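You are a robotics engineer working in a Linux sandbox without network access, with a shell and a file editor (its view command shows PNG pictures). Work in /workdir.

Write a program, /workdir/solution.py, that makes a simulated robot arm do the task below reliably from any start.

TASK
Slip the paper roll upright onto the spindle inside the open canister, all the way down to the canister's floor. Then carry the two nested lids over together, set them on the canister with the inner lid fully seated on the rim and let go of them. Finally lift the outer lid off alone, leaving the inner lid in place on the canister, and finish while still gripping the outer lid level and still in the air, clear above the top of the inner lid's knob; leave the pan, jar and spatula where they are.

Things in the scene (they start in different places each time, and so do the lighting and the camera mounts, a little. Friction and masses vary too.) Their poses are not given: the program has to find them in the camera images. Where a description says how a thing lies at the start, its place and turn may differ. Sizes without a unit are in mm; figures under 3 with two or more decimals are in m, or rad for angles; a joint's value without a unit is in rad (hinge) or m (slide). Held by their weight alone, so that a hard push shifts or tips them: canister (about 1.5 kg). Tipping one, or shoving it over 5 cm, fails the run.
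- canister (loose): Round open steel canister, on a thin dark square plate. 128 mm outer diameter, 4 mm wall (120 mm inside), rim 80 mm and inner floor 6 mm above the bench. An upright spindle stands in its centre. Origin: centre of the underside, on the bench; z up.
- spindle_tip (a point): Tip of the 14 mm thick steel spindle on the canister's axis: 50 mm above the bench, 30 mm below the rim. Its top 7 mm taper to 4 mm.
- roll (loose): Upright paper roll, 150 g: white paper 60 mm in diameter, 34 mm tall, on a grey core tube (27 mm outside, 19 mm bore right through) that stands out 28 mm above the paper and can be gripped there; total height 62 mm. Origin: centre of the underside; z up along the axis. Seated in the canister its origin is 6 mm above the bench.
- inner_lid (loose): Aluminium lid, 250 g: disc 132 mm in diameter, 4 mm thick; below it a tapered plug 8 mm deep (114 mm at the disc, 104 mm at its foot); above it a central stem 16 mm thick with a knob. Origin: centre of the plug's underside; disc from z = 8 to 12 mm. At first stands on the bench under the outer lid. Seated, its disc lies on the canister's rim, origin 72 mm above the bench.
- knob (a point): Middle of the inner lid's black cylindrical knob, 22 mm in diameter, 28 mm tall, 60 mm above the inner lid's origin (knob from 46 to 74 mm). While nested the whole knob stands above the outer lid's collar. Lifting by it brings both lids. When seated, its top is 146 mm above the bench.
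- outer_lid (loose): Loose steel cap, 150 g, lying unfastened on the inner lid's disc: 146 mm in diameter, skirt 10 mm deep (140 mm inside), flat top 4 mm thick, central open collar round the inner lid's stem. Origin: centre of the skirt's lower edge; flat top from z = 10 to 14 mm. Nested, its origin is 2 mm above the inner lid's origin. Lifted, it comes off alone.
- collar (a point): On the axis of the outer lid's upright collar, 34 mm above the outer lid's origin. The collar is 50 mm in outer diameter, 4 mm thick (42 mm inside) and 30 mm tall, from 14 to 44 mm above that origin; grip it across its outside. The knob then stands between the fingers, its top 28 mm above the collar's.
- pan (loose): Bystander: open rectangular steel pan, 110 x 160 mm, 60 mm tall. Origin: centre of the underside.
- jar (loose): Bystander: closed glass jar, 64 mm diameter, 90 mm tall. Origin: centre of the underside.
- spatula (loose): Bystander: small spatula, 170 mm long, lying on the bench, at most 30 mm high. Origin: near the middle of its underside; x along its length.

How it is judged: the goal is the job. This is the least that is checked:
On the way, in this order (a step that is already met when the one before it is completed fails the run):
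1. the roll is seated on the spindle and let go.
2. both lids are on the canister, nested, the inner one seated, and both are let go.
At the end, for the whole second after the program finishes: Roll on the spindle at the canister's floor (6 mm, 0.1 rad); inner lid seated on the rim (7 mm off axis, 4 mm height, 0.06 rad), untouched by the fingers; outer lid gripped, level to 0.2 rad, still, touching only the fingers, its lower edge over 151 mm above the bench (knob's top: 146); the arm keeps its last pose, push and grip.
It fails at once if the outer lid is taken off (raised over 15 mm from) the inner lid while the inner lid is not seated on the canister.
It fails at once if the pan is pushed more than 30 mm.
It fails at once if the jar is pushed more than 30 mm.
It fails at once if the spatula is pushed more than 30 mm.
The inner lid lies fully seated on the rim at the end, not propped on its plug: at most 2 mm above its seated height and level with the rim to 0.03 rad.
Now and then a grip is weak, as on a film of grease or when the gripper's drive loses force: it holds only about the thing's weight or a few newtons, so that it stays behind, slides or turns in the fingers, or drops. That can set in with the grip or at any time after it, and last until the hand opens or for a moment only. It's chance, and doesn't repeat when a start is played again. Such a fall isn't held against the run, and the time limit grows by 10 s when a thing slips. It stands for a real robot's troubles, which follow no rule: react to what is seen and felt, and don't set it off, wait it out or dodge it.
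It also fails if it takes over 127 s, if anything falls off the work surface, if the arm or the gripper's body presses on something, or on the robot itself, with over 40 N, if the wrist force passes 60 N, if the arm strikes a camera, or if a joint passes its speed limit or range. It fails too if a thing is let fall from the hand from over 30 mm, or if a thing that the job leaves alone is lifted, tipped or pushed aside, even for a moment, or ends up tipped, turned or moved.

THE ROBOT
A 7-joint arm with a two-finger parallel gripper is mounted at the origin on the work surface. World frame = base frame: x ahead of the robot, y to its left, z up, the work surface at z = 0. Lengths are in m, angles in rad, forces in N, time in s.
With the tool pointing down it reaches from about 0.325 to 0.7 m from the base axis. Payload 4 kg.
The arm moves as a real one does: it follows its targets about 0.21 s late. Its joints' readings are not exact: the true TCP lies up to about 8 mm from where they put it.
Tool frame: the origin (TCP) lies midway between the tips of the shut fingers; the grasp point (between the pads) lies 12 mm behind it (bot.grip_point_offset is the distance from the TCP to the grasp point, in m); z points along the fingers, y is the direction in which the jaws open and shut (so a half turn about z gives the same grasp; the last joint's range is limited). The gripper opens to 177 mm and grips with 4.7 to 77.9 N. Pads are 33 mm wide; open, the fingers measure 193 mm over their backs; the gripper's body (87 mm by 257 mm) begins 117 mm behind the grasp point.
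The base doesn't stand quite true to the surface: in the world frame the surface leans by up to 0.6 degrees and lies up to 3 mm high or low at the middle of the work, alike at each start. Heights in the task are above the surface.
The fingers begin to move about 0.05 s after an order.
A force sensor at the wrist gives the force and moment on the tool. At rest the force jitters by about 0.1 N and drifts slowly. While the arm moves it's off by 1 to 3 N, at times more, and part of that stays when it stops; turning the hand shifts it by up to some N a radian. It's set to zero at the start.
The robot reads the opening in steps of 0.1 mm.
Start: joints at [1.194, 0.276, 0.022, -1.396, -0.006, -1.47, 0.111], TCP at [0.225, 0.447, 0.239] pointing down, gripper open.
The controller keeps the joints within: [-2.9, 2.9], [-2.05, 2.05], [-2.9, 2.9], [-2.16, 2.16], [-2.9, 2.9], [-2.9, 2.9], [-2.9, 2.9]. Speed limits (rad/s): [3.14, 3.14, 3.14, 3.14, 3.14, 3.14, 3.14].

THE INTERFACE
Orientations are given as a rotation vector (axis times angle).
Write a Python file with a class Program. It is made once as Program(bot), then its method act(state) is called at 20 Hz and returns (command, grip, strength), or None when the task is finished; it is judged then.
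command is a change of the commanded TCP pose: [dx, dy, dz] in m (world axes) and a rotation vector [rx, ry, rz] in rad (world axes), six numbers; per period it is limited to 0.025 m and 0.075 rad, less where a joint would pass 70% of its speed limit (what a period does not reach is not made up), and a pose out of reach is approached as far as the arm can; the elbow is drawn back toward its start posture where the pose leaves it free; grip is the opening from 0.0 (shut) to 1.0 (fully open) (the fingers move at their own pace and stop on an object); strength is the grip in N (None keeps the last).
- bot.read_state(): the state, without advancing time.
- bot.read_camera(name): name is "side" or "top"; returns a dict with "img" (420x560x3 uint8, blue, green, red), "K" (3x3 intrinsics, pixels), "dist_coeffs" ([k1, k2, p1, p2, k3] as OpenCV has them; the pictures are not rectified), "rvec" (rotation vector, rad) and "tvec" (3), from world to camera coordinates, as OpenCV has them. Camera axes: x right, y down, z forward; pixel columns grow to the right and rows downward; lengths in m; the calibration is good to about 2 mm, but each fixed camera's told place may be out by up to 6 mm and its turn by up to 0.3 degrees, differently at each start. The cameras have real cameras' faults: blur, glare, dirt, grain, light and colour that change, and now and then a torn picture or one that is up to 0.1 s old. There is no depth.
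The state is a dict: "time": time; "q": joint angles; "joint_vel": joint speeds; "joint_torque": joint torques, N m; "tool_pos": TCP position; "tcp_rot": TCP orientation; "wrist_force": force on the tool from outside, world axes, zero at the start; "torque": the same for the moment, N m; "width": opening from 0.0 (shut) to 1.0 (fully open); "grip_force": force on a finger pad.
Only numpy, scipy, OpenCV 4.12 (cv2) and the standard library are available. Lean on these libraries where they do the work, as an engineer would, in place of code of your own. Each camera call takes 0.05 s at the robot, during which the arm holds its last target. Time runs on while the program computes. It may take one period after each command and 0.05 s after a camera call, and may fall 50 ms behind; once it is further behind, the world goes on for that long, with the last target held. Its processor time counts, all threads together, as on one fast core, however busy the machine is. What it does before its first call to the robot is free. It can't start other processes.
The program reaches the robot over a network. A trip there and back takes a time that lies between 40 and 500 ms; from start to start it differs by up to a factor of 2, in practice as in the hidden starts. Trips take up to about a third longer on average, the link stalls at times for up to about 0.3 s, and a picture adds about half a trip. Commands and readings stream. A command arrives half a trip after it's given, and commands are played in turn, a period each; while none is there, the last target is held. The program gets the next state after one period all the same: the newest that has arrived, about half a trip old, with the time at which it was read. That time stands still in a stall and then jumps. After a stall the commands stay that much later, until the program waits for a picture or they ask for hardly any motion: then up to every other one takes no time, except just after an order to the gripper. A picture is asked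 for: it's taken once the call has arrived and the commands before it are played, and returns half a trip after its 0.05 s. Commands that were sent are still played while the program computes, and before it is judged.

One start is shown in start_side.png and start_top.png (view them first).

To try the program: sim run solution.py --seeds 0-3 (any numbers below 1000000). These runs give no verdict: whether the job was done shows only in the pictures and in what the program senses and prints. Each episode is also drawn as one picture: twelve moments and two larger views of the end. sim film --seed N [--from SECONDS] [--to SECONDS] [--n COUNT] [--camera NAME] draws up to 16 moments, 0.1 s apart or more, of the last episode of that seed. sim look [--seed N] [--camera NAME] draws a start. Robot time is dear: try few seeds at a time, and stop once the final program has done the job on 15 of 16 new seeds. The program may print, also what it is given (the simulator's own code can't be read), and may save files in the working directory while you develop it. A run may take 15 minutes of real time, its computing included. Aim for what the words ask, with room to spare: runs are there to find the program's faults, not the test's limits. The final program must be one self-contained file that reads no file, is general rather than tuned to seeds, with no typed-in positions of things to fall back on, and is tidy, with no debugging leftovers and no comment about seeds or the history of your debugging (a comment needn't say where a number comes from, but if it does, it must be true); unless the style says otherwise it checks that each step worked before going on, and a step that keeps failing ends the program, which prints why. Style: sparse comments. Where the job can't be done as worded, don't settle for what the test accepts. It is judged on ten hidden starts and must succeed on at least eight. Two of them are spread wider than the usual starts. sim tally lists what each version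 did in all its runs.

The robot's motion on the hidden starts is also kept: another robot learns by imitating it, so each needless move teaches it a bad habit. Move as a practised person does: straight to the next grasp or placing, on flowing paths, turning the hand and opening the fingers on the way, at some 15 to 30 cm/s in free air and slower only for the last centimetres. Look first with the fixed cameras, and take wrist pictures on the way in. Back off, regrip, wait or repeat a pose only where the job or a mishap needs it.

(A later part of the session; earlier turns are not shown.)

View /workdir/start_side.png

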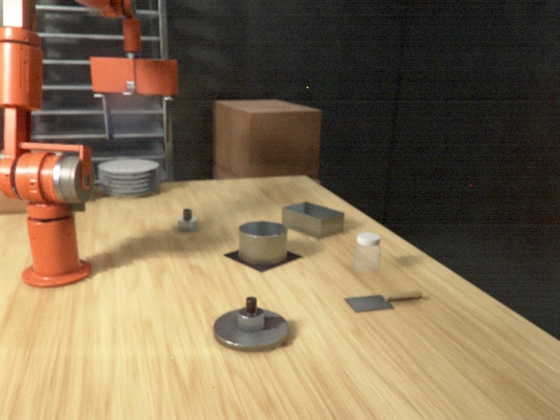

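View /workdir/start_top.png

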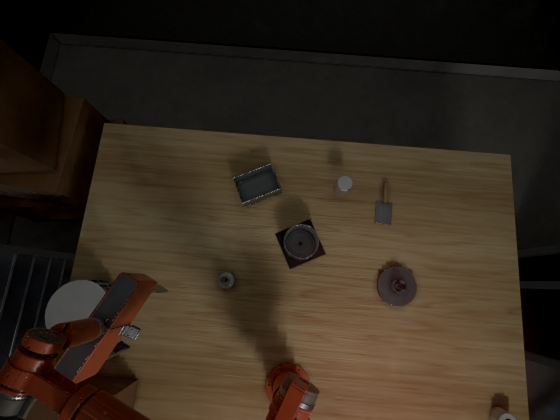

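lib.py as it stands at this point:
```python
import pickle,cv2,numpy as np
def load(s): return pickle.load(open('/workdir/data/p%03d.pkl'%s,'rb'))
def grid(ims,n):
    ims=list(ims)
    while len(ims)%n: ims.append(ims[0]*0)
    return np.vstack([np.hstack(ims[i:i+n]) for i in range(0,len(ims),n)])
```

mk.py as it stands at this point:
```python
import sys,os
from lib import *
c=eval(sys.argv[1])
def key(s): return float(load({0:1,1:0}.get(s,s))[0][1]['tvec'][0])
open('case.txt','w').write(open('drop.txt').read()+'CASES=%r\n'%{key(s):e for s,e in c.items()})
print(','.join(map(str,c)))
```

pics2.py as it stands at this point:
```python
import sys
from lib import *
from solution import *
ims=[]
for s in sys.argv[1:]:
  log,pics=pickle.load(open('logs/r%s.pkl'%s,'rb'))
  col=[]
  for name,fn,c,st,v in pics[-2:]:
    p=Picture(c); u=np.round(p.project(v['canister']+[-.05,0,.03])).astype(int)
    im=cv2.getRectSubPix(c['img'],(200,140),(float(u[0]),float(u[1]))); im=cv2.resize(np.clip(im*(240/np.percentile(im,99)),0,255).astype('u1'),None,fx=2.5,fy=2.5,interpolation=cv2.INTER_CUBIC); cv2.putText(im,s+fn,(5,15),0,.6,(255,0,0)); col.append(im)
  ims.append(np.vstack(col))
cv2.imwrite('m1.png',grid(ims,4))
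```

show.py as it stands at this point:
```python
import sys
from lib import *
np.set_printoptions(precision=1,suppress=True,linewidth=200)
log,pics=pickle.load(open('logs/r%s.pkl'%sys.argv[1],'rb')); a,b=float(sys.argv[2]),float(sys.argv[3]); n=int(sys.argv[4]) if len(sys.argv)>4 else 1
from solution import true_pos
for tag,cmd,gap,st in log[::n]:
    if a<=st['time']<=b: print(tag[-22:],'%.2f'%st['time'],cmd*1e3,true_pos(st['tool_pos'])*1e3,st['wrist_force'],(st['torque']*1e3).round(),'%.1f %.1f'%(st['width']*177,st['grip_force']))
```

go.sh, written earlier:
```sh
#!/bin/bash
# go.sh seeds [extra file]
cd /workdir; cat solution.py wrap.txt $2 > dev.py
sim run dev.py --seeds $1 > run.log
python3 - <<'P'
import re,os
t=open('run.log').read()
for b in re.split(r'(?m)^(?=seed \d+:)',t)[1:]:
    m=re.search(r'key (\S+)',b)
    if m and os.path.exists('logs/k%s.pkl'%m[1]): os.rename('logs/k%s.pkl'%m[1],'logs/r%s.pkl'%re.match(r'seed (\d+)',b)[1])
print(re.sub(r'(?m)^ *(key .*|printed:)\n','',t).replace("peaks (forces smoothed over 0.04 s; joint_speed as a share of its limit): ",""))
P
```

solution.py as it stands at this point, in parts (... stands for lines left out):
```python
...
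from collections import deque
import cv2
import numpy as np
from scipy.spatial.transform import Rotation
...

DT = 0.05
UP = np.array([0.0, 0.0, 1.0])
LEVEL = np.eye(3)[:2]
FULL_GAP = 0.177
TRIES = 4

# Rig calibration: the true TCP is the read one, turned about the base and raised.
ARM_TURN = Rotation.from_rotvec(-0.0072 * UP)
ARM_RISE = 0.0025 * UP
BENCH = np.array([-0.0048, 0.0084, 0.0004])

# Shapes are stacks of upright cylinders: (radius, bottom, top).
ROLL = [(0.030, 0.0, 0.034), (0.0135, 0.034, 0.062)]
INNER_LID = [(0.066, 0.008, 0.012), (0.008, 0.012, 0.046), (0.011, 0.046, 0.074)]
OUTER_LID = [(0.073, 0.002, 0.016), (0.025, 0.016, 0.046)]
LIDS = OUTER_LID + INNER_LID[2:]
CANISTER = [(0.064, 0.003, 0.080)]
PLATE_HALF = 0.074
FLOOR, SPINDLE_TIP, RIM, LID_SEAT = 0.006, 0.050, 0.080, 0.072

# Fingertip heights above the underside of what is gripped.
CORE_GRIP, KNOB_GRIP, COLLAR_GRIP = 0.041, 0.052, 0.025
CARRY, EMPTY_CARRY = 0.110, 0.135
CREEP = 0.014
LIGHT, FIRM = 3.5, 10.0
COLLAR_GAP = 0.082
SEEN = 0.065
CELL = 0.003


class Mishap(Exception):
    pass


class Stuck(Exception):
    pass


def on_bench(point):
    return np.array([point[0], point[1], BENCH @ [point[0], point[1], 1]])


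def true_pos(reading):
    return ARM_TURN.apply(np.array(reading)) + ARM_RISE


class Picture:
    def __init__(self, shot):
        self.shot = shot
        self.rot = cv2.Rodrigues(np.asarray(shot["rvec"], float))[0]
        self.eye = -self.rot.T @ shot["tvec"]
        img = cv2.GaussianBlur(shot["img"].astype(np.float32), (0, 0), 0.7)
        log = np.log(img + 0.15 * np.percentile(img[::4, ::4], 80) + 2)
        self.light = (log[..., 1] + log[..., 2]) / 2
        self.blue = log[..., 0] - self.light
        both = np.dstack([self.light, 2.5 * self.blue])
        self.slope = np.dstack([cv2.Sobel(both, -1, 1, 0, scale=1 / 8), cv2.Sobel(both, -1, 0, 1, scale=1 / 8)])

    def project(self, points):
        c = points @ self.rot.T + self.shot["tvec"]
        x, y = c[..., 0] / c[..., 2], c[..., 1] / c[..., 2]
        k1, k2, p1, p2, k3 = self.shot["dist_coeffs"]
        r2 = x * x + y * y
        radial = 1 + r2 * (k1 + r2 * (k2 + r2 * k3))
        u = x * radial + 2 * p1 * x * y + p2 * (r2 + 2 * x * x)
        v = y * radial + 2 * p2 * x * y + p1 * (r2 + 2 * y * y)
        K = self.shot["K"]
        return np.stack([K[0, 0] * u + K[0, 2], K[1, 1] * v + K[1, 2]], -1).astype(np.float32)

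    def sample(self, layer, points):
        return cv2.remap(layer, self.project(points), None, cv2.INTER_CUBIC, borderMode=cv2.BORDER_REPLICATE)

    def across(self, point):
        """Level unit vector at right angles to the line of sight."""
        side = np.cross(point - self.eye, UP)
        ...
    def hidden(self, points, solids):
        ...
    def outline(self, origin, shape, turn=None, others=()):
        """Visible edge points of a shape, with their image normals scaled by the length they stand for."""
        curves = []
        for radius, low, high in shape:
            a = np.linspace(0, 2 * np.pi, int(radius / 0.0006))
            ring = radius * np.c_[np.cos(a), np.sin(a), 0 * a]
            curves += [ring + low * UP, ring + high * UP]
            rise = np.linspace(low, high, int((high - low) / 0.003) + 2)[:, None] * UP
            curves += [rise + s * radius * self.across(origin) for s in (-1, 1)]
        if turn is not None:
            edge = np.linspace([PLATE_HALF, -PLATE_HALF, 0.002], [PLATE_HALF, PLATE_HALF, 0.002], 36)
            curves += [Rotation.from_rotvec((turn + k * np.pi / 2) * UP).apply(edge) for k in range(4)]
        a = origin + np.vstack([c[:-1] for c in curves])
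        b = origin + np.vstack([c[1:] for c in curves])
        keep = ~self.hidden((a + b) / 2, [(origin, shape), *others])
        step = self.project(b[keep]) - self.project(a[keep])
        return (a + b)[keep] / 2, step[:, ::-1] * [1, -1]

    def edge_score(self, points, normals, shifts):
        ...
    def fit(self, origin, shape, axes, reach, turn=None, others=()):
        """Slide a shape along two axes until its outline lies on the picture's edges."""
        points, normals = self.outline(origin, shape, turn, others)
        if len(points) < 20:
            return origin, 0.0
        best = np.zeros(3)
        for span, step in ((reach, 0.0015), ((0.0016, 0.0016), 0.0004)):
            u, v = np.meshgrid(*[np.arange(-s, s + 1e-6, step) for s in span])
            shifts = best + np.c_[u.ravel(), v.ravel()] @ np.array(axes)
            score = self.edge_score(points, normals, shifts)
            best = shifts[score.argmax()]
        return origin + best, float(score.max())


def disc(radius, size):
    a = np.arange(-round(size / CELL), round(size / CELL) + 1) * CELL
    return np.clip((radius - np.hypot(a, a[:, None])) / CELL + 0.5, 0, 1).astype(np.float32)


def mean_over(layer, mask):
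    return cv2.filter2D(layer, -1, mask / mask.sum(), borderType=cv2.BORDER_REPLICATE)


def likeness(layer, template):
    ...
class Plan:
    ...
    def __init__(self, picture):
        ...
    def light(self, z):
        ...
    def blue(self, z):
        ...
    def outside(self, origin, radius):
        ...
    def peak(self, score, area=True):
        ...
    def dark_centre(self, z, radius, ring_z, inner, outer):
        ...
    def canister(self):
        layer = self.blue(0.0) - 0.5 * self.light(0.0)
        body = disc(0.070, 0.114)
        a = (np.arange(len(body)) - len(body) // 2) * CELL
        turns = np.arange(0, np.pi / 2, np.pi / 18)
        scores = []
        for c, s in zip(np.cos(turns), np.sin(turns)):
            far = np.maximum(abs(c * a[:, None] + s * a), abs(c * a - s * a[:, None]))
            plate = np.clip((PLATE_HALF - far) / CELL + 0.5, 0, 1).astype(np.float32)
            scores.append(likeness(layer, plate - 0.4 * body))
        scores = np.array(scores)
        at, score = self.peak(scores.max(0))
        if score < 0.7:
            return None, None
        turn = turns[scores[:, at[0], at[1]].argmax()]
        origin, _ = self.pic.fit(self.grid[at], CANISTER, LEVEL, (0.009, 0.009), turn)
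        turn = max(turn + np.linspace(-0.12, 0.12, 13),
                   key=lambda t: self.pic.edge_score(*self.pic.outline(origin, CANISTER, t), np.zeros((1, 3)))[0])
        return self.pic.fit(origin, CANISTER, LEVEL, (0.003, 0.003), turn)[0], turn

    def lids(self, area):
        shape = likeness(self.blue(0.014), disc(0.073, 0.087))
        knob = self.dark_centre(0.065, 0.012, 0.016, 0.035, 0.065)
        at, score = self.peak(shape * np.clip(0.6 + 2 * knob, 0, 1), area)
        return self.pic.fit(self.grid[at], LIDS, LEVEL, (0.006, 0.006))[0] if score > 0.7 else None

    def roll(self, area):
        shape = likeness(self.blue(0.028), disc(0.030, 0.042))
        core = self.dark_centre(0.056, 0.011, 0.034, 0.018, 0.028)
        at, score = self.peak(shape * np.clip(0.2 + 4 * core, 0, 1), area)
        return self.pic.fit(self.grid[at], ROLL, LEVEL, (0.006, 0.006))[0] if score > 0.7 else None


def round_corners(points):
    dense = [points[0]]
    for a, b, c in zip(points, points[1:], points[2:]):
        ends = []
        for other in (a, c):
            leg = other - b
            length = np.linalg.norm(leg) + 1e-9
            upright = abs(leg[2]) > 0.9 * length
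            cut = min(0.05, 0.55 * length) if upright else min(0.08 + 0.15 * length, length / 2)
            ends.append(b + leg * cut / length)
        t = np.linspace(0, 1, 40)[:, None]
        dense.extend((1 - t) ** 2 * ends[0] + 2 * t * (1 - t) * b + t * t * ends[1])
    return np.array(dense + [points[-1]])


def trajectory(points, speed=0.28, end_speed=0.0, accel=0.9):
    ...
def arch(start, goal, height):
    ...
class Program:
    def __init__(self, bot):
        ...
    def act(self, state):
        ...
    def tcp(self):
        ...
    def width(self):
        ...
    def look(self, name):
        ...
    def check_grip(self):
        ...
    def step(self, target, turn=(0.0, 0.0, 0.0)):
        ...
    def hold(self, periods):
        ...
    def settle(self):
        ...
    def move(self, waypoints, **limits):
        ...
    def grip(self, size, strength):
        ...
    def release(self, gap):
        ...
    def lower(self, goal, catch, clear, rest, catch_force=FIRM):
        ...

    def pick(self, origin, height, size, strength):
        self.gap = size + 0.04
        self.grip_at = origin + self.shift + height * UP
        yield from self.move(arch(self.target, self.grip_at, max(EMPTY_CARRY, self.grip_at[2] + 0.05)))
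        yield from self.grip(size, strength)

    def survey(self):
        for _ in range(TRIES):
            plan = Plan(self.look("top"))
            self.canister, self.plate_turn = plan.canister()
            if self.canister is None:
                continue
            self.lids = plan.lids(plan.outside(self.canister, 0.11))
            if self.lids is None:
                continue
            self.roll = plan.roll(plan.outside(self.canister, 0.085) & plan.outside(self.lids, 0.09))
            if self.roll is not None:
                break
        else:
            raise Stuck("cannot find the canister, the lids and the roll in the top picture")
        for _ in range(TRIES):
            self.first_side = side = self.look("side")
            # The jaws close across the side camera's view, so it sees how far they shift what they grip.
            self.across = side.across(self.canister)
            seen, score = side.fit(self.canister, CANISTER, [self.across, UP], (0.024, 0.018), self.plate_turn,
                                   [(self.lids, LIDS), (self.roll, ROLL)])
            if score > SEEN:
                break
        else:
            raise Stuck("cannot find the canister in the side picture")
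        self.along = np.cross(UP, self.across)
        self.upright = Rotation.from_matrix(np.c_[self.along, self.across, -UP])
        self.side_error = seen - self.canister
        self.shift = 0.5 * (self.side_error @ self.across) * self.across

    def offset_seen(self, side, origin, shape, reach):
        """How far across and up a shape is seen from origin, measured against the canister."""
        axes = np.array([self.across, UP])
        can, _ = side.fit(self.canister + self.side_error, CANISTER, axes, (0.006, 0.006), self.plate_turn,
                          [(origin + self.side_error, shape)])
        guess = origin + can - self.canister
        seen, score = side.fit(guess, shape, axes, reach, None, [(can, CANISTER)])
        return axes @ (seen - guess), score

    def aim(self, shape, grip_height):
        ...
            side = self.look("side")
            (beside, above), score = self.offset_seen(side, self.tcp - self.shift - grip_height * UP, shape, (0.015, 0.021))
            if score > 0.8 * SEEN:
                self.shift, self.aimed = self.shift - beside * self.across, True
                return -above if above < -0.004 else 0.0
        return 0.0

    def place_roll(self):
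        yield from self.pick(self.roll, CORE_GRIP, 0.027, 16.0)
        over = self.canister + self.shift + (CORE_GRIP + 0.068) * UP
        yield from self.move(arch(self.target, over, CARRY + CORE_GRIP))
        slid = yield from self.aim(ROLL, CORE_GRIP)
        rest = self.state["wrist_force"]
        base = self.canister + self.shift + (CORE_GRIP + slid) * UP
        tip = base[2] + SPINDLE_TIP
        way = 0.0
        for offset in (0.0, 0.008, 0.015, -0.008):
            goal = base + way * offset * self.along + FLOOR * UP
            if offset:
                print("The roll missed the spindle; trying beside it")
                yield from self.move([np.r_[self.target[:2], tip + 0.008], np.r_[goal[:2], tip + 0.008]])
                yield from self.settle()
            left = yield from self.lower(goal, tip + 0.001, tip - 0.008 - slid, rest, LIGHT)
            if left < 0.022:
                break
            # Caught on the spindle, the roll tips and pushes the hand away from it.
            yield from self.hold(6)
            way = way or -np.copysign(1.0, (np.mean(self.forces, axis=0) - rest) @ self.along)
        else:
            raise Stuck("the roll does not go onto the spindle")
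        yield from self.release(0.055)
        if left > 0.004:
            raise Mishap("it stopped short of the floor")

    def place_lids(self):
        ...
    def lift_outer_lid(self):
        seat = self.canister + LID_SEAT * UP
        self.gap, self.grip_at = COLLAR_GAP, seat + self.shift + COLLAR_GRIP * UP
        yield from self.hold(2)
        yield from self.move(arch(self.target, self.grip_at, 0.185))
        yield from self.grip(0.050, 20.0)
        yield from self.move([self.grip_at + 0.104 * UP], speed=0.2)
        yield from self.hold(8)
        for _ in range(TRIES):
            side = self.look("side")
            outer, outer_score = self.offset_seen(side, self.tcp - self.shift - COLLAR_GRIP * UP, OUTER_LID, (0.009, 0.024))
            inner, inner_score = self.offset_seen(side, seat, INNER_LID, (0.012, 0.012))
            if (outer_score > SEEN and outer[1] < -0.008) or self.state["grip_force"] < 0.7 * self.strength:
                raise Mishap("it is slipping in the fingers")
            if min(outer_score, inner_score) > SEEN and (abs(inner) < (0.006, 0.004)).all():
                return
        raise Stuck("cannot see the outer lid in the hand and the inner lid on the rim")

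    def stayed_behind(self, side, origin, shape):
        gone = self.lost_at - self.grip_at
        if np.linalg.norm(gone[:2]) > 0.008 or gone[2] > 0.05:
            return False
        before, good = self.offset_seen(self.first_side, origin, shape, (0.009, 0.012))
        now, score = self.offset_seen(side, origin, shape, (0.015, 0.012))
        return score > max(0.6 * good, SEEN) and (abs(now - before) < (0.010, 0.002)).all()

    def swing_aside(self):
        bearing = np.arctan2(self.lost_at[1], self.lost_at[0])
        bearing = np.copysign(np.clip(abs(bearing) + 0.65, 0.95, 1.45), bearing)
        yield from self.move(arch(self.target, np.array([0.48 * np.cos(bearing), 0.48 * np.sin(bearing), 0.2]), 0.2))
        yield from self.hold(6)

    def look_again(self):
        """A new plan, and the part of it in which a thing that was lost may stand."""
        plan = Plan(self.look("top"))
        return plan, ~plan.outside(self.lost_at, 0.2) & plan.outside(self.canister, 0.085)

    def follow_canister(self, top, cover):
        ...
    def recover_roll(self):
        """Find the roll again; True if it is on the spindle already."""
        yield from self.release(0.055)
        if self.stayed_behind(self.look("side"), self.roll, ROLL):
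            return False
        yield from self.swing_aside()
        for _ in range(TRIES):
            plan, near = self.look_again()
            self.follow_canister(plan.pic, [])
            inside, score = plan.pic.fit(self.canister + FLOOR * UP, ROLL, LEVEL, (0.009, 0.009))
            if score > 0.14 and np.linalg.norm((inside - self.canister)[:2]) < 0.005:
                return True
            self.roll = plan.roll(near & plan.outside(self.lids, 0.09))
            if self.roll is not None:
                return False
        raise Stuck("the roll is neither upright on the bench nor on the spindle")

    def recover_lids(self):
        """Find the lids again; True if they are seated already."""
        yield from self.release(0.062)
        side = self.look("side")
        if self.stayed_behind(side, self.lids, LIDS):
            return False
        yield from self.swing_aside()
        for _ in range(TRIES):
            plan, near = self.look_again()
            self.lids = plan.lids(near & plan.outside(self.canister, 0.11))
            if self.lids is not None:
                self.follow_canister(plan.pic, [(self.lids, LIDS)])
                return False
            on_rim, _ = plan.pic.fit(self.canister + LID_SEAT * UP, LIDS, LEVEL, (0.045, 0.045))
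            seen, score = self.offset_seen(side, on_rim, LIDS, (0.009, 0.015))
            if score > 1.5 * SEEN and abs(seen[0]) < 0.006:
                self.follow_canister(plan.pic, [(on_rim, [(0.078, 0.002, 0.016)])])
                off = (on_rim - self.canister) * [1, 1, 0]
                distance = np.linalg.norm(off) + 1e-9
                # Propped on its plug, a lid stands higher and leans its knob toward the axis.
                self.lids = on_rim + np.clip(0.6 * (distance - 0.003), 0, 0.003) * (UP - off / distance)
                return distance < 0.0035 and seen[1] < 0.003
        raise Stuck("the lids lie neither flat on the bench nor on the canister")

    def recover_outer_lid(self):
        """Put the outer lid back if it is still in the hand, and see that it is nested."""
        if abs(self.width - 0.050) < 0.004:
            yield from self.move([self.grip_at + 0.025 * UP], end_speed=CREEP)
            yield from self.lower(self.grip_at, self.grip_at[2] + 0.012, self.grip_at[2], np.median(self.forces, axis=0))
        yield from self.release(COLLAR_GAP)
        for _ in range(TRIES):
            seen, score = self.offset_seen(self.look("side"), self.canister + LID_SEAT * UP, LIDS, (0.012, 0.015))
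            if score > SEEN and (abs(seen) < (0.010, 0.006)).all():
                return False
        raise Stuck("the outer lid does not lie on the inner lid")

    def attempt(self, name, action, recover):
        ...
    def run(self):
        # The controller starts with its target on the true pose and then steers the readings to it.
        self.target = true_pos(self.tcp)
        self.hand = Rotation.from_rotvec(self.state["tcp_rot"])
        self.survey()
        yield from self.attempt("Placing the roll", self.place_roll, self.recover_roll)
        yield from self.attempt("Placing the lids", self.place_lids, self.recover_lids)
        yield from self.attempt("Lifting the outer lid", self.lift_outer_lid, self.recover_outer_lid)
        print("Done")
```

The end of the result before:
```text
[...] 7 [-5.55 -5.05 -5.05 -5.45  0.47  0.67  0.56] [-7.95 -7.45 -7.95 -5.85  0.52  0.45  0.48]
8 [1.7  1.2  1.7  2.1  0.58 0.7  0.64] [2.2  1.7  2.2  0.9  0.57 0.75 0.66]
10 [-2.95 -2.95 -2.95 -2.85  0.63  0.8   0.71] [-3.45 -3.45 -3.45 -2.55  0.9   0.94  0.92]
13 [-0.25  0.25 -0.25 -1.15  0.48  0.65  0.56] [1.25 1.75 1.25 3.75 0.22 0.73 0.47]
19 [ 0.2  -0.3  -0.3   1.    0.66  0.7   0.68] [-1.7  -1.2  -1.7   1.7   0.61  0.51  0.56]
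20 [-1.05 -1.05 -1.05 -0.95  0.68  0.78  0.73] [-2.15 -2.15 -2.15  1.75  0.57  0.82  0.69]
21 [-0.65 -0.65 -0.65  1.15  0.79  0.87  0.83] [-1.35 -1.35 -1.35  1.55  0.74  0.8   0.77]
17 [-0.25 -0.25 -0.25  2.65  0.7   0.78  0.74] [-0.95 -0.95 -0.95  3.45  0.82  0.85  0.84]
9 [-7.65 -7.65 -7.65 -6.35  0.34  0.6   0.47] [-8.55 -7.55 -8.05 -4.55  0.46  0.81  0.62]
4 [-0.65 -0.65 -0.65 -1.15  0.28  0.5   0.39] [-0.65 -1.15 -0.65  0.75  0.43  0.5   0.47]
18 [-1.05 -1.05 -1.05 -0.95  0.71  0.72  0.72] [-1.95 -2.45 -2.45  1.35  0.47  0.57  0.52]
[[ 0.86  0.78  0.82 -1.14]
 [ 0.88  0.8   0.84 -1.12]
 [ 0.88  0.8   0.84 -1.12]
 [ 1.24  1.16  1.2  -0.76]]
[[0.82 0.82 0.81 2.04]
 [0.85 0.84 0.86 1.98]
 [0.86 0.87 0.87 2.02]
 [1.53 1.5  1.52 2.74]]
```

```bash
cd /workdir; python3 - <<'E'
t=open('solution.py').read()
def rep(a,b):
    global t
    assert t.count(a)==1,(a,t.count(a)); t=t.replace(a,b)
i=t.index("class Picture:");j=t.index("        log = np.log")
t=t[:i]+'''class Picture:
    def __init__(self, shot):
        rot = cv2.Rodrigues(np.asarray(shot["rvec"], float))[0]
        self.eye = -rot.T @ shot["tvec"]
        self.lens = shot["K"] @ np.c_[rot, shot["tvec"]]
        img = cv2.undistort(shot["img"], shot["K"], shot["dist_coeffs"])
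        img = cv2.GaussianBlur(img.astype(np.float32), (0, 0), 0.7)
'''+t[j:]
i=t.index("        c = points @ self.rot.T");j=t.index("    def sample")
t=t[:i]+'''        pixels = cv2.perspectiveTransform(points.reshape(1, -1, 3), self.lens)
        return pixels.reshape(*points.shape[:-1], 2).astype(np.float32)

'''+t[j:]
rep('''        keep = ~self.hidden((a + b) / 2, [(origin, shape), *others])
        step = self.project(b[keep]) - self.project(a[keep])
        return (a + b)[keep] / 2, step[:, ::-1] * [1, -1]
''','''        keep = ~self.hidden((a + b) / 2, [(origin, shape), *others])
        step = self.project(b) - self.project(a)
        return (a + b)[keep] / 2, step[keep, ::-1] * [1, -1]
''')
rep('''        return origin + best, float(score.max())
''','''        return origin + best, float(score.max())

    def mirror_line(self, tips, across):
        """How far beside tips the fingers and what they hold look symmetric, and how well."""
        u = np.arange(-0.054, 0.0541, 0.0005)
        rows = tips + np.arange(-0.04, 0.1, 0.0025)[:, None, None] * UP
        slope = np.linalg.norm(self.sample(self.slope, rows + u[:, None] * across)[..., :2], axis=2)
        edges = slope / np.sqrt(slope + 0.02)
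        half = 72
        strips = [edges[:, c - half:c + half + 1] for c in range(half, len(u) - half)]
        scores = [np.corrcoef(strip.ravel(), strip[:, ::-1].ravel())[0, 1] for strip in strips]
        return u[half + np.argmax(scores)], max(scores)
''')
i=t.index("    def survey(self)");j=t.index("            plan = Plan(self.look(\"top\"))\n            self.canister")
t=t[:i]+'''    def survey(self):
        for look in range(TRIES):
            if look == 2:
                yield from self.swing_aside(self.tcp)
'''+t[j:]
rep("        self.survey()\n","        yield from self.survey()\n")
rep('''        self.hand = Rotation.from_rotvec(self.state["tcp_rot"])''','''        self.hand = self.upright = Rotation.from_rotvec(self.state["tcp_rot"])''')
rep('''    def swing_aside(self):
        bearing = np.arctan2(self.lost_at[1], self.lost_at[0])''','''    def swing_aside(self, place):
        bearing = np.arctan2(place[1], place[0])''')
t=t.replace("self.swing_aside()","self.swing_aside(self.lost_at)")
i=t.index("    def offset_seen");j=t.index("    def place_roll")
t=t[:i]+'''    def canister_seen(self, side, origin, shape):
        return side.fit(self.canister + self.side_error, CANISTER, [self.across, UP], (0.006, 0.006),
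                        self.plate_turn, [(origin + self.side_error, shape)])[0]

    def offset_seen(self, side, origin, shape, reach):
        """How far across and up a shape is seen from origin, measured against the canister."""
        axes = np.array([self.across, UP])
        canister = self.canister_seen(side, origin, shape)
        guess = origin + canister - self.canister
        seen, score = side.fit(guess, shape, axes, reach, None, [(canister, CANISTER)])
        return axes @ (seen - guess), score

    def aim(self, shape, grip_height):
        """Line the held thing up with the canister; returns how far it has slid down in the fingers."""
        yield from self.hold(4)
        for _ in range(TRIES):
            side = self.look("side")
            tips = self.tcp - self.shift
            hanging = tips - grip_height * UP
            error = self.canister_seen(side, hanging, shape) - self.canister
            beside, symmetry = side.mirror_line(tips + error, self.across)
            if symmetry > 0.3:
                self.shift, self.aimed = self.shift - beside * self.across, True
                (_, above), score = self.offset_seen(side, hanging + beside * self.across, shape, (0.003, 0.021))
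                return -above if score > SEEN and above < -0.004 else 0.0
        print("Cannot see the fingers over the canister; going on by touch")
        return 0.0

'''+t[j:]
rep("if left > 0.004:","if left > 0.008:")
t=t.replace("if score > 0.7 else None","if score > FOUND else None").replace("if score < 0.7:","if score < FOUND:")
rep('''CARRY, EMPTY_CARRY = 0.110, 0.135
CREEP = 0.014
LIGHT, FIRM = 3.5, 10.0
COLLAR_GAP = 0.082
SEEN = 0.065
CELL = 0.003
''','''COLLAR_GAP = 0.082
CARRY, EMPTY_CARRY = 0.110, 0.135
CREEP = 0.014
LIGHT, FIRM = 3.5, 10.0

CELL = 0.003
FOUND, SEEN = 0.66, 0.065  # least scores of a template match and of an outline fit
''')
rep('''class Mishap(Exception):
    pass''','''class Mishap(Exception):
    """A step went wrong and may be tried again."""''')
rep('''class Stuck(Exception):
    pass''','''class Stuck(Exception):
    """The job cannot go on."""''')
rep("# Rig calibration: the true TCP is the read one, turned about the base and raised.\n","# Rig calibration: the true TCP is the read one, turned about the base and raised; the bench is a plane.\n")
rep('''            outer, outer_score = self.offset_seen(side, self.tcp - self.shift - COLLAR_GRIP * UP, OUTER_LID, (0.009, 0.024))
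''','''            hanging = self.tcp - self.shift - COLLAR_GRIP * UP
            outer, outer_score = self.offset_seen(side, hanging, OUTER_LID, (0.009, 0.024))
''')
rep('''            yield from self.lower(self.grip_at, self.grip_at[2] + 0.012, self.grip_at[2], np.median(self.forces, axis=0))
''','''            rest = np.median(self.forces, axis=0)
            yield from self.lower(self.grip_at, self.grip_at[2] + 0.012, self.grip_at[2], rest)
''')
open('solution.py','w').write(t)
w=open('wrap.txt').read()
w=w.replace("_P = Program","_P = Program\n_Pic = Picture\nclass Picture(_Pic):\n    def __init__(s, shot): super().__init__(shot); s.shot = shot\n    def mirror_line(s, *a):\n        r = super().mirror_line(*a); print('mirror %.1f %.2f' % (r[0]*1e3, r[1])); return r")
open('wrap.txt','w').write(w)
E
python3 - <<'E'
from lib import *
import solution as N, time, glob
from solution import *
pk=N.Plan.peak; S=[]
def peak(s,*a): r=pk(s,*a); S.append(r[1]); return r
N.Plan.peak=peak
for f in sorted(glob.glob('logs/r1??.pkl'))+['logs/r9.pkl','logs/r11.pkl']:
    log,pics=pickle.load(open(f,'rb')); v=pics[2][4]; t=time.process_time(); P=Plan(Picture(pics[0][2])); c,_=P.canister(); l=P.lids(P.outside(c,.11)); r=P.roll(P.outside(c,.085)&P.outside(l,.09))
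    print(f,np.round(S[-3:],2),np.round((c-v['canister'])*1e3,1),np.round((l-v['lids'])*1e3,1),np.round((r-v['roll'])*1e3,1),round(time.process_time()-t,2))
log,pics=pickle.load(open('logs/r11.pkl','rb')); v=pics[-2][4]; P=Plan(Picture(pics[-2][2])); print('toppled',P.roll(~P.outside(v['canister'],.2)&P.outside(v['canister'],.085)),S[-1])
E
./go.sh $(python3 mk.py "{11:('place_roll',.2,1),13:('place_roll',.004,.125),14:('x',0,0),16:('x',0,0),15:('place_lids',.2,1)}") case.txt | grep -v drawn
```

```text
logs/r100.pkl [0.9  0.97 0.93] [0. 0. 0.] [0. 0. 0.] [0. 0. 0.] 0.44
logs/r101.pkl [0.91 0.98 0.93] [0. 0. 0.] [0. 0. 0.] [0. 0. 0.] 0.31
logs/r102.pkl [0.89 0.97 0.93] [0. 0. 0.] [0. 0. 0.] [0. 0. 0.] 0.29
logs/r103.pkl [0.89 0.96 0.91] [0. 0. 0.] [0. 0. 0.] [0. 0. 0.] 0.29
logs/r104.pkl [0.91 0.98 0.94] [0. 0. 0.] [0. 0. 0.] [0. 0. 0.] 0.29
logs/r105.pkl [0.9  0.98 0.94] [0. 0. 0.] [0. 0. 0.] [0. 0. 0.] 0.27
logs/r106.pkl [0.88 0.97 0.92] [0. 0. 0.] [0. 0. 0.] [0. 0. 0.] 0.29
logs/r107.pkl [0.89 0.98 0.92] [0. 0. 0.] [0. 0. 0.] [0. 0. 0.] 0.3
logs/r108.pkl [0.9  0.98 0.93] [0. 0. 0.] [0. 0. 0.] [0. 0. 0.] 0.3
logs/r109.pkl [0.92 0.98 0.91] [0. 0. 0.] [0. 0. 0.] [0. 0. 0.] 0.29
logs/r110.pkl [0.8  0.97 0.91] [0. 0. 0.] [0. 0. 0.] [0. 0. 0.] 0.29
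logs/r111.pkl [0.88 0.97 0.91] [0. 0. 0.] [0. 0. 0.] [0. 0. 0.] 0.31
logs/r9.pkl [0.9  0.96 0.94] [0. 0. 0.] [0. 0. 0.] [0. 0. 0.] 0.36
logs/r11.pkl [0.88 0.97 0.92] [0. 0. 0.] [0. 0. 0.] [0. 0. 0.] 0.33
toppled None 0.3299873
seed 11: ran (15.87 s, 0.3 s of it while the program computed)
  {'wrist_N': 7.86, 'joint_speed': 0.27}
    7.3 FORCED DROP 0.1875 0.1496
    Placing the roll: slipped out of the fingers
    Stopped: the roll is neither upright on the bench nor on the spindle
seed 13: ran (38.79 s, 0.29 s of it while the program computed)
  {'wrist_N': 15.99, 'joint_speed': 0.23}
    5.8 FORCED DROP 0.0 0.1209
    Placing the roll: slipped out of the fingers
    Placing the lids: slipped out of the fingers
    17.3 stayed_behind seen [-0.8 -1.9] 0.1639
    17.3 stayed_behind seen [ 0.  -2.2] 0.1586
    mirror 4.5 0.69
    22.2 aim seen [-2.3 -1.1] 0.1317
    23.5 left 4.225 [-0.3 -0.3 13.3]
    Placing the lids: they stopped short of the seat
    28.0 recover_lids seen [0.7 1.9] 0.1509
    33.8 left 1.6488 [-7.9  0.5 13.6]
    37.3 lift_outer_lid seen [3.4 1.9] 0.1505
    37.3 lift_outer_lid seen [-0.4  0. ] 0.1782
    Done
seed 14: ran (25.85 s, 0.43 s of it while the program computed)
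  {'wrist_N': 15.83, 'joint_speed': 0.26}
    mirror -3.0 0.59
    7.5 aim seen [-0.1  0. ] 0.101
    9.9 left -0.0745 [-0.4  0.2  1.4]
    Placing the lids: slipped out of the fingers
    14.9 stayed_behind seen [-1.9 -0. ] 0.1413
    14.9 stayed_behind seen [-1.5 -0.7] 0.1396
    20.8 left 0.5726 [-1.6  2.4 11.1]
    24.4 lift_outer_lid seen [ 2.3 -0.4] 0.1315
    24.4 lift_outer_lid seen [ 0.4 -0.7] 0.1876
    Done
seed 16: ran (21.16 s, 0.32 s of it while the program computed)
  {'wrist_N': 19.6, 'joint_speed': 0.18}
    mirror -1.5 0.74
    7.7 aim seen [-1.9  0.4] 0.0904
    10.4 left 0.7639 [-3.1  1.3 11.1]
    16.1 left 0.7562 [-0.7  0.7  7. ]
    19.7 lift_outer_lid seen [ 1.9 -1.1] 0.137
    19.7 lift_outer_lid seen [-0.8 -1.1] 0.1881
    Done
seed 15: ran (33.31 s, 0.22 s of it while the program computed)
  {'wrist_N': 16.13, 'joint_speed': 0.26}
    mirror 1.0 0.66
    10.1 aim seen [-0.4  0. ] 0.0913
    12.9 left 0.2535 [ 0.1 -0.3  0.4]
    16.7 FORCED DROP 0.1964 0.1591
    Placing the lids: slipped out of the fingers
    28.0 left 0.3958 [ 0.2  2.3 10.2]
    31.8 lift_outer_lid seen [-2.3 -1.5] 0.1146
    31.8 lift_outer_lid seen [ 0.  -1.9] 0.1769
    Done
5 run
```

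```bash
cd /workdir; python3 pics2.py 11; cp m1.png m2.png; python3 show.py 13 18.5 23.8 3
```

View /workdir/m2.png

```text
ds/pick/pick/grip/hold 18.62 [ 532.1 -200.9   48.1] [ 533.4 -198.4  100.1] [ 0.4 -0.4 -0.3] [-9. 17. 11.] 62.0 0.0
ds/pick/pick/grip/hold 18.80 [ 532.1 -200.9   48.1] [ 530.8 -202.6   72.1] [ 0.4 -0.6  1. ] [-8. 29. 15.] 62.0 0.0
ce_lids/pick/pick/grip 18.92 [ 532.1 -200.9   50.1] [ 530.7 -203.3   60.2] [ 0.2 -0.3 -1. ] [14. 13. 12.] 62.0 0.0
ce_lids/pick/pick/grip 19.12 [ 532.1 -200.9   53.1] [ 531.2 -202.4   50.7] [ 0.5  0.1 -0.2] [ 7. 20.  4.] 61.8 0.0
ce_lids/pick/pick/grip 19.22 [ 532.1 -200.9   56.1] [ 531.9 -200.8   49.2] [ 0.6 -0.3  0.2] [-2. 23. 19.] 48.2 0.0
ttempt/place_lids/move 19.42 [ 532.1 -200.9   59.8] [ 532.1 -200.    48.4] [-0.4  1.5  2.3] [339. 267.   5.] 21.6 15.0
ttempt/place_lids/move 19.53 [ 532.1 -200.9   71.8] [ 532.3 -200.3   48.3] [-0.1  2.   4. ] [482. 246.   7.] 21.6 15.0
ttempt/place_lids/move 19.71 [ 532.1 -200.9  100.5] [ 532.1 -201.    48.3] [1.2 1.2 1.3] [289. -74.   9.] 21.6 15.0
ttempt/place_lids/move 19.83 [ 535.7 -193.2  131.2] [ 528.8 -201.2   49.3] [-0.2 -0.4 -3.3] [-6. 14.  2.] 21.6 15.0
ttempt/place_lids/move 19.99 [ 549.9 -162.6  150.1] [ 529.6 -201.4   54.6] [ 1.   0.5 -3.3] [ 26. -36.   6.] 21.6 15.0
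ttempt/place_lids/move 20.16 [ 566.9 -126.1  157.1] [ 530.5 -201.4   63.6] [-0.9 -0.4 -3.6] [34.  8. 10.] 21.6 15.0
ttempt/place_lids/move 20.32 [584.1 -89.  158.8] [ 531.1 -201.4   84.2] [-0.3 -0.1 -4.8] [31. 15.  9.] 21.6 15.0
ttempt/place_lids/move 20.44 [601.4 -51.8 159. ] [ 532.4 -200.7  108.1] [ 1.3 -0.8 -3.7] [ 6. 23. 18.] 21.6 15.0
ttempt/place_lids/move 20.60 [618.6 -14.7 158.4] [ 538.4 -189.9  135.1] [-0.  -2.1 -3. ] [-213.  128.    1.] 21.6 15.0
ttempt/place_lids/move 20.77 [634.9  20.4 155.9] [ 557.3 -151.6  151.6] [-0.2 -0.9 -2.8] [132. -17.   4.] 21.5 15.0
ttempt/place_lids/move 20.90 [644.2  40.4 150.7] [ 571.8 -119.3  159.7] [-0.2  0.8 -3. ] [13. 87.  6.] 21.5 15.0
ttempt/place_lids/move 21.07 [645.3  42.8 140.8] [590.7 -78.6 162.3] [ 1.3  1.  -3.7] [42. 35. 18.] 21.5 15.0
pt/place_lids/aim/hold 21.18 [645.3  42.8 137.6] [603.2 -51.9 162.6] [ 1.   0.8 -3.8] [33. 33. 16.] 21.5 15.0
pt/place_lids/aim/hold 21.34 [645.3  42.8 137.6] [622.4 -11.  161.6] [ 1.   0.3 -3.4] [93. -6. 15.] 21.5 15.0
place_lids/lower/lower 22.32 [641.7  44.2 130.9] [644.6  42.1 137.7] [ 0.7  0.1 -3.1] [26. 18. 11.] 21.5 15.0
place_lids/lower/lower 22.47 [641.2  44.4 128.3] [644.8  42.  137.6] [ 0.6  0.1 -3.1] [31. 17. 14.] 21.5 15.0
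place_lids/lower/lower 22.64 [641.1  44.4 126.2] [644.8  41.9 137.5] [ 0.4  0.1 -3.1] [27. 22. 15.] 21.5 15.0
place_lids/lower/lower 22.80 [641.1  44.4 124.1] [644.1  42.  134.7] [ 0.6  0.6 -3.3] [ 32. -13.  19.] 21.5 15.0
place_lids/lower/lower 22.96 [641.1  44.4 122. ] [641.3  43.1 129. ] [ 0.2  0.3 -3.8] [59. 27.  7.] 21.5 15.0
place_lids/lower/lower 23.07 [641.1  44.4 120.9] [641.6  43.6 127. ] [ 0.7  0.6 -3.3] [81.  2. 14.] 21.5 15.0
place_lids/lower/lower 23.23 [641.1  44.4 120.9] [641.9  43.5 126.6] [ 0.5 -0.2  0.6] [76. 43. 11.] 21.5 15.0
place_lids/lower/lower 23.41 [641.1  44.4 120.9] [642.4  43.3 125.9] [ 1.2 -0.1  6.5] [59. 78.  5.] 21.5 15.1
s/release/release/hold 23.55 [641.1  44.4 125.4] [642.4  43.2 125.8] [ 0.8  0.2 10.6] [105. 141.  -2.] 21.5 15.2
s/release/release/hold 23.69 [641.1  44.4 125.4] [642.4  43.2 125.7] [ 0.5  0.3 13.4] [139. 129.   0.] 21.5 15.2
```

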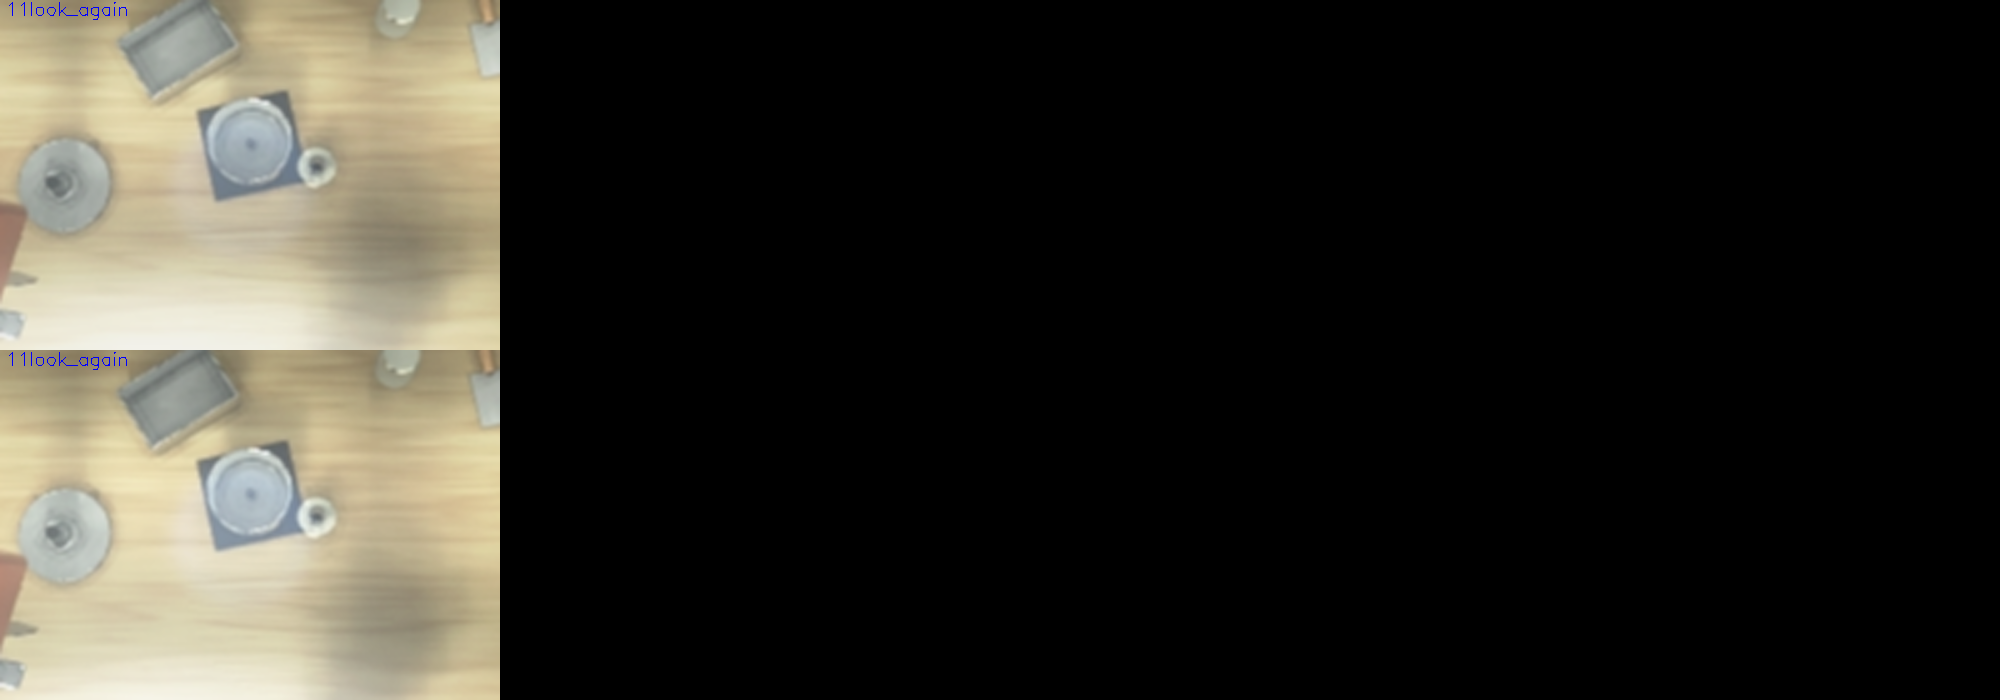

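```bash
cd /workdir; python3 - <<'E'
t=open('solution.py').read()
def rep(a,b):
    global t
    assert t.count(a)==1,(a,t.count(a)); t=t.replace(a,b)
rep('''        at, score = self.peak(shape * np.clip(0.6 + 2 * knob, 0, 1), area)
        return self.pic.fit(self.grid[at], LIDS, LEVEL, (0.006, 0.006))[0] if score > FOUND else None
''','''        return self.locate(LIDS, shape * np.clip(0.6 + 2 * knob, 0, 1), area)
''')
rep('''        at, score = self.peak(shape * np.clip(0.2 + 4 * core, 0, 1), area)
        return self.pic.fit(self.grid[at], ROLL, LEVEL, (0.006, 0.006))[0] if score > FOUND else None
''','''        return self.locate(ROLL, shape * np.clip(0.2 + 4 * core, 0, 1), area)
''')
rep('''    def lids(self, area):''','''    def locate(self, shape, matches, area):
        at, match = self.peak(matches, area)
        origin, outline = self.pic.fit(self.grid[at], shape, LEVEL, (0.009, 0.009))
        return origin if match > FOUND or (match > 0.6 * FOUND and outline > 2.5 * SEEN) else None

    def lids(self, area):''')
i=t.index("    def stayed_behind");j=t.index("    def swing_aside")
t=t[:i]+'''    def stayed_behind(self, side, origin, shape):
        """Where a thing stands if it slipped out as the hand rose and is still seen there, else None."""
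        gone = self.lost_at - self.grip_at
        if np.linalg.norm(gone[:2]) > 0.008 or gone[2] > 0.05:
            return None
        before, good = self.offset_seen(self.first_side, origin, shape, (0.009, 0.012))
        origin = origin + (gone @ self.along) * self.along
        now, score = self.offset_seen(side, origin, shape, (0.015, 0.012))
        if score > max(0.6 * good, SEEN) and (abs(now - before) < (0.012, 0.0025)).all():
            return origin
        return None

'''+t[j:]
rep('''        if self.stayed_behind(self.look("side"), self.roll, ROLL):
''','''        self.roll = self.stayed_behind(self.look("side"), self.roll, ROLL)
        if self.roll is not None:
''')
rep('''        if self.stayed_behind(side, self.lids, LIDS):
''','''        self.lids = self.stayed_behind(side, self.lids, LIDS)
        if self.lids is not None:
''')
open('solution.py','w').write(t)
E
python3 - <<'E'
from lib import *
import solution as N
from solution import *
def loc(s,shape,m,area):
    at,ma=s.peak(m,area); o,e=s.pic.fit(s.grid[at],shape,LEVEL,(.009,.009)); return np.round(o,3),round(float(ma),2),round(e,2)
N.Plan.locate=loc
for s in (11,13,15,12,19,8,3,17,102):
  log,pics=pickle.load(open('logs/r%d.pkl'%s,'rb'))
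  for n,fn,c,st,v in pics:
    if fn=='look_again':
      P=Plan(Picture(c)); a=~P.outside(v['canister'],.2)&P.outside(v['canister'],.085); print(s,round(st['time']),'roll',P.roll(a),'lids',P.lids(a&P.outside(v['canister'],.11)))
E
```

```text
11 12 roll (array([ 0.431,  0.134, -0.   ]), 0.33, 0.05) lids (array([ 0.654,  0.227, -0.001]), 0.3, 0.05)
11 13 roll (array([ 0.45 ,  0.039, -0.001]), 0.3, 0.02) lids (array([ 0.632,  0.253, -0.001]), 0.3, 0.04)
11 14 roll (array([ 0.437,  0.14 , -0.   ]), 0.32, 0.04) lids (array([ 0.653,  0.227, -0.001]), 0.3, 0.05)
11 14 roll (array([ 0.431,  0.133, -0.   ]), 0.31, 0.03) lids (array([ 0.654,  0.227, -0.001]), 0.33, 0.05)
13 11 roll (array([ 0.585,  0.093, -0.002]), 0.41, 0.05) lids (array([ 0.72 ,  0.236, -0.001]), 0.33, 0.05)
13 28 roll (array([ 0.577,  0.087, -0.002]), 0.37, 0.03) lids (array([ 0.719,  0.236, -0.001]), 0.35, 0.05)
15 22 roll (array([ 0.667,  0.282, -0.   ]), 0.49, 0.06) lids (array([0.435, 0.233, 0.   ]), 0.81, 0.26)
12 10 roll (array([ 0.459,  0.006, -0.002]), 0.23, 0.04) lids (array([0.294, 0.229, 0.001]), 0.21, 0.0)
19 20 roll (array([ 0.706,  0.19 , -0.001]), 0.29, 0.04) lids (array([ 0.712,  0.233, -0.001]), 0.4, 0.08)
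8 16 roll (array([ 0.38 ,  0.1  , -0.001]), 0.3, 0.1) lids (array([0.422, 0.339, 0.001]), 0.97, 0.3)
8 25 roll (array([ 0.381,  0.102, -0.001]), 0.29, 0.08) lids (array([ 0.526,  0.002, -0.002]), 0.27, 0.01)
8 26 roll (array([ 0.481,  0.131, -0.001]), 0.25, 0.09) lids (array([ 0.529,  0.008, -0.002]), 0.27, 0.01)
8 34 roll (array([ 0.49 ,  0.116, -0.001]), 0.25, 0.04) lids (array([ 0.525, -0.014, -0.002]), 0.26, 0.02)
3 20 roll (array([ 0.462,  0.03 , -0.002]), 0.23, 0.05) lids (array([ 0.401, -0.111, -0.002]), 0.27, 0.01)
17 20 roll (array([ 0.683,  0.11 , -0.002]), 0.48, 0.06) lids (array([ 0.468,  0.161, -0.   ]), 0.96, 0.24)
102 14 roll (array([ 0.405, -0.26 , -0.004]), 0.55, 0.1) lids (array([ 0.408, -0.261, -0.004]), 0.96, 0.22)
```

```bash
cd /workdir; python3 - <<'E'
t=open('solution.py').read()
i=t.index("    def locate");j=t.index("def round_corners")
t=t[:i]+'''    def locate(self, shape, cues, area):
        """The first cue's best match if it is clear, else any cue's best match that shows the outline."""
        for rank, matches in enumerate(cues):
            at, match = self.peak(matches, area)
            origin, outline = self.pic.fit(self.grid[at], shape, LEVEL, (0.009, 0.009))
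            if (rank == 0 and match > FOUND) or outline > 2.3 * SEEN:
                return origin
        return None

    def lids(self, area):
        colour = likeness(self.blue(0.014), disc(0.073, 0.087))
        knob = self.dark_centre(0.065, 0.012, 0.016, 0.035, 0.065)
        return self.locate(LIDS, [colour * np.clip(0.6 + 2 * knob, 0, 1)], area)

    def roll(self, area):
        colour = likeness(self.blue(0.028), disc(0.030, 0.042))
        core = self.dark_centre(0.056, 0.011, 0.034, 0.018, 0.028)
        ring = likeness(self.light(0.045), disc(0.029, 0.039) - 2 * disc(0.0135, 0.039))
        return self.locate(ROLL, [colour * np.clip(0.2 + 4 * core, 0, 1), ring], area)


'''+t[j:]
open('solution.py','w').write(t)
E
python3 - <<'E'
from lib import *
import solution as N
from solution import *
def loc(s,shape,ms,area):
    at,ma=s.peak(ms[-1],area); o,e=s.pic.fit(s.grid[at],shape,LEVEL,(.009,.009)); return np.round(o,3),round(float(ma),2),round(e,2)
N.Plan.locate=loc
for s in (11,13,15,12,19,8,3,17,102):
  log,pics=pickle.load(open('logs/r%d.pkl'%s,'rb'))
  for n,fn,c,st,v in pics:
    if fn=='look_again':
      P=Plan(Picture(c)); a=~P.outside(v['canister'],.2)&P.outside(v['canister'],.085)
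      if v['lids'] is not None: a&=P.outside(v['lids'],.09)
      print(s,round(st['time']),'roll',P.roll(a))
for s in range(100,112):
  log,pics=pickle.load(open('logs/r%d.pkl'%s,'rb')); v=pics[2][4]; P=Plan(Picture(pics[0][2])); print(s,P.roll(P.outside(v['canister'],.085)&P.outside(v['lids'],.09)),v['roll'].round(3))
E
```

```text
11 12 roll (array([ 0.462, -0.004, -0.002]), 0.68, 0.19)
11 13 roll (array([ 0.462, -0.004, -0.002]), 0.54, 0.18)
11 14 roll (array([ 0.462, -0.004, -0.002]), 0.68, 0.19)
11 14 roll (array([ 0.462, -0.004, -0.002]), 0.65, 0.19)
13 11 roll (array([ 0.768, -0.06 , -0.004]), 0.35, 0.15)
13 28 roll (array([ 0.685,  0.103, -0.002]), 0.39, 0.04)
15 22 roll (array([ 0.714,  0.237, -0.001]), 0.28, 0.05)
12 10 roll (array([ 0.294, -0.012, -0.001]), 0.3, 0.01)
19 20 roll (array([ 0.71 , -0.119, -0.004]), 0.39, 0.2)
8 16 roll (array([0.471, 0.231, 0.   ]), 0.35, 0.0)
8 25 roll (array([0.464, 0.226, 0.   ]), 0.37, -0.0)
8 26 roll (array([0.464, 0.226, 0.   ]), 0.38, -0.0)
8 34 roll (array([0.353, 0.202, 0.001]), 0.37, 0.03)
3 20 roll (array([ 0.619, -0.015, -0.003]), 0.42, 0.0)
17 20 roll (array([ 0.753, -0.096, -0.004]), 0.35, 0.15)
102 14 roll (array([ 0.581, -0.2  , -0.004]), 0.32, 0.01)
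100 (array([ 0.399, -0.203, -0.003]), 0.58, 0.29) [ 0.399 -0.203 -0.003]
101 (array([0.509, 0.262, 0.   ]), 0.6, 0.26) [0.509 0.262 0.   ]
102 (array([0.476, 0.34 , 0.001]), 0.47, 0.24) [0.476 0.34  0.001]
103 (array([ 0.711, -0.1  , -0.004]), 0.42, 0.18) [ 0.538 -0.373 -0.005]
104 (array([ 0.136, -0.632, -0.005]), 0.46, 0.01) [ 0.437 -0.248 -0.004]
105 (array([ 0.516,  0.234, -0.   ]), 0.5, 0.26) [ 0.516  0.234 -0.   ]
106 (array([ 0.608, -0.228, -0.004]), 0.49, 0.29) [ 0.608 -0.228 -0.004]
107 (array([0.449, 0.423, 0.002]), 0.44, 0.24) [0.449 0.423 0.002]
108 (array([0.393, 0.257, 0.001]), 0.45, 0.27) [0.393 0.257 0.001]
109 (array([ 0.477, -0.421, -0.005]), 0.47, 0.26) [ 0.477 -0.421 -0.005]
110 (array([ 0.387, -0.27 , -0.004]), 0.5, 0.25) [ 0.387 -0.27  -0.004]
111 (array([ 0.537, -0.284, -0.005]), 0.34, 0.01) [ 0.415 -0.415 -0.005]
```

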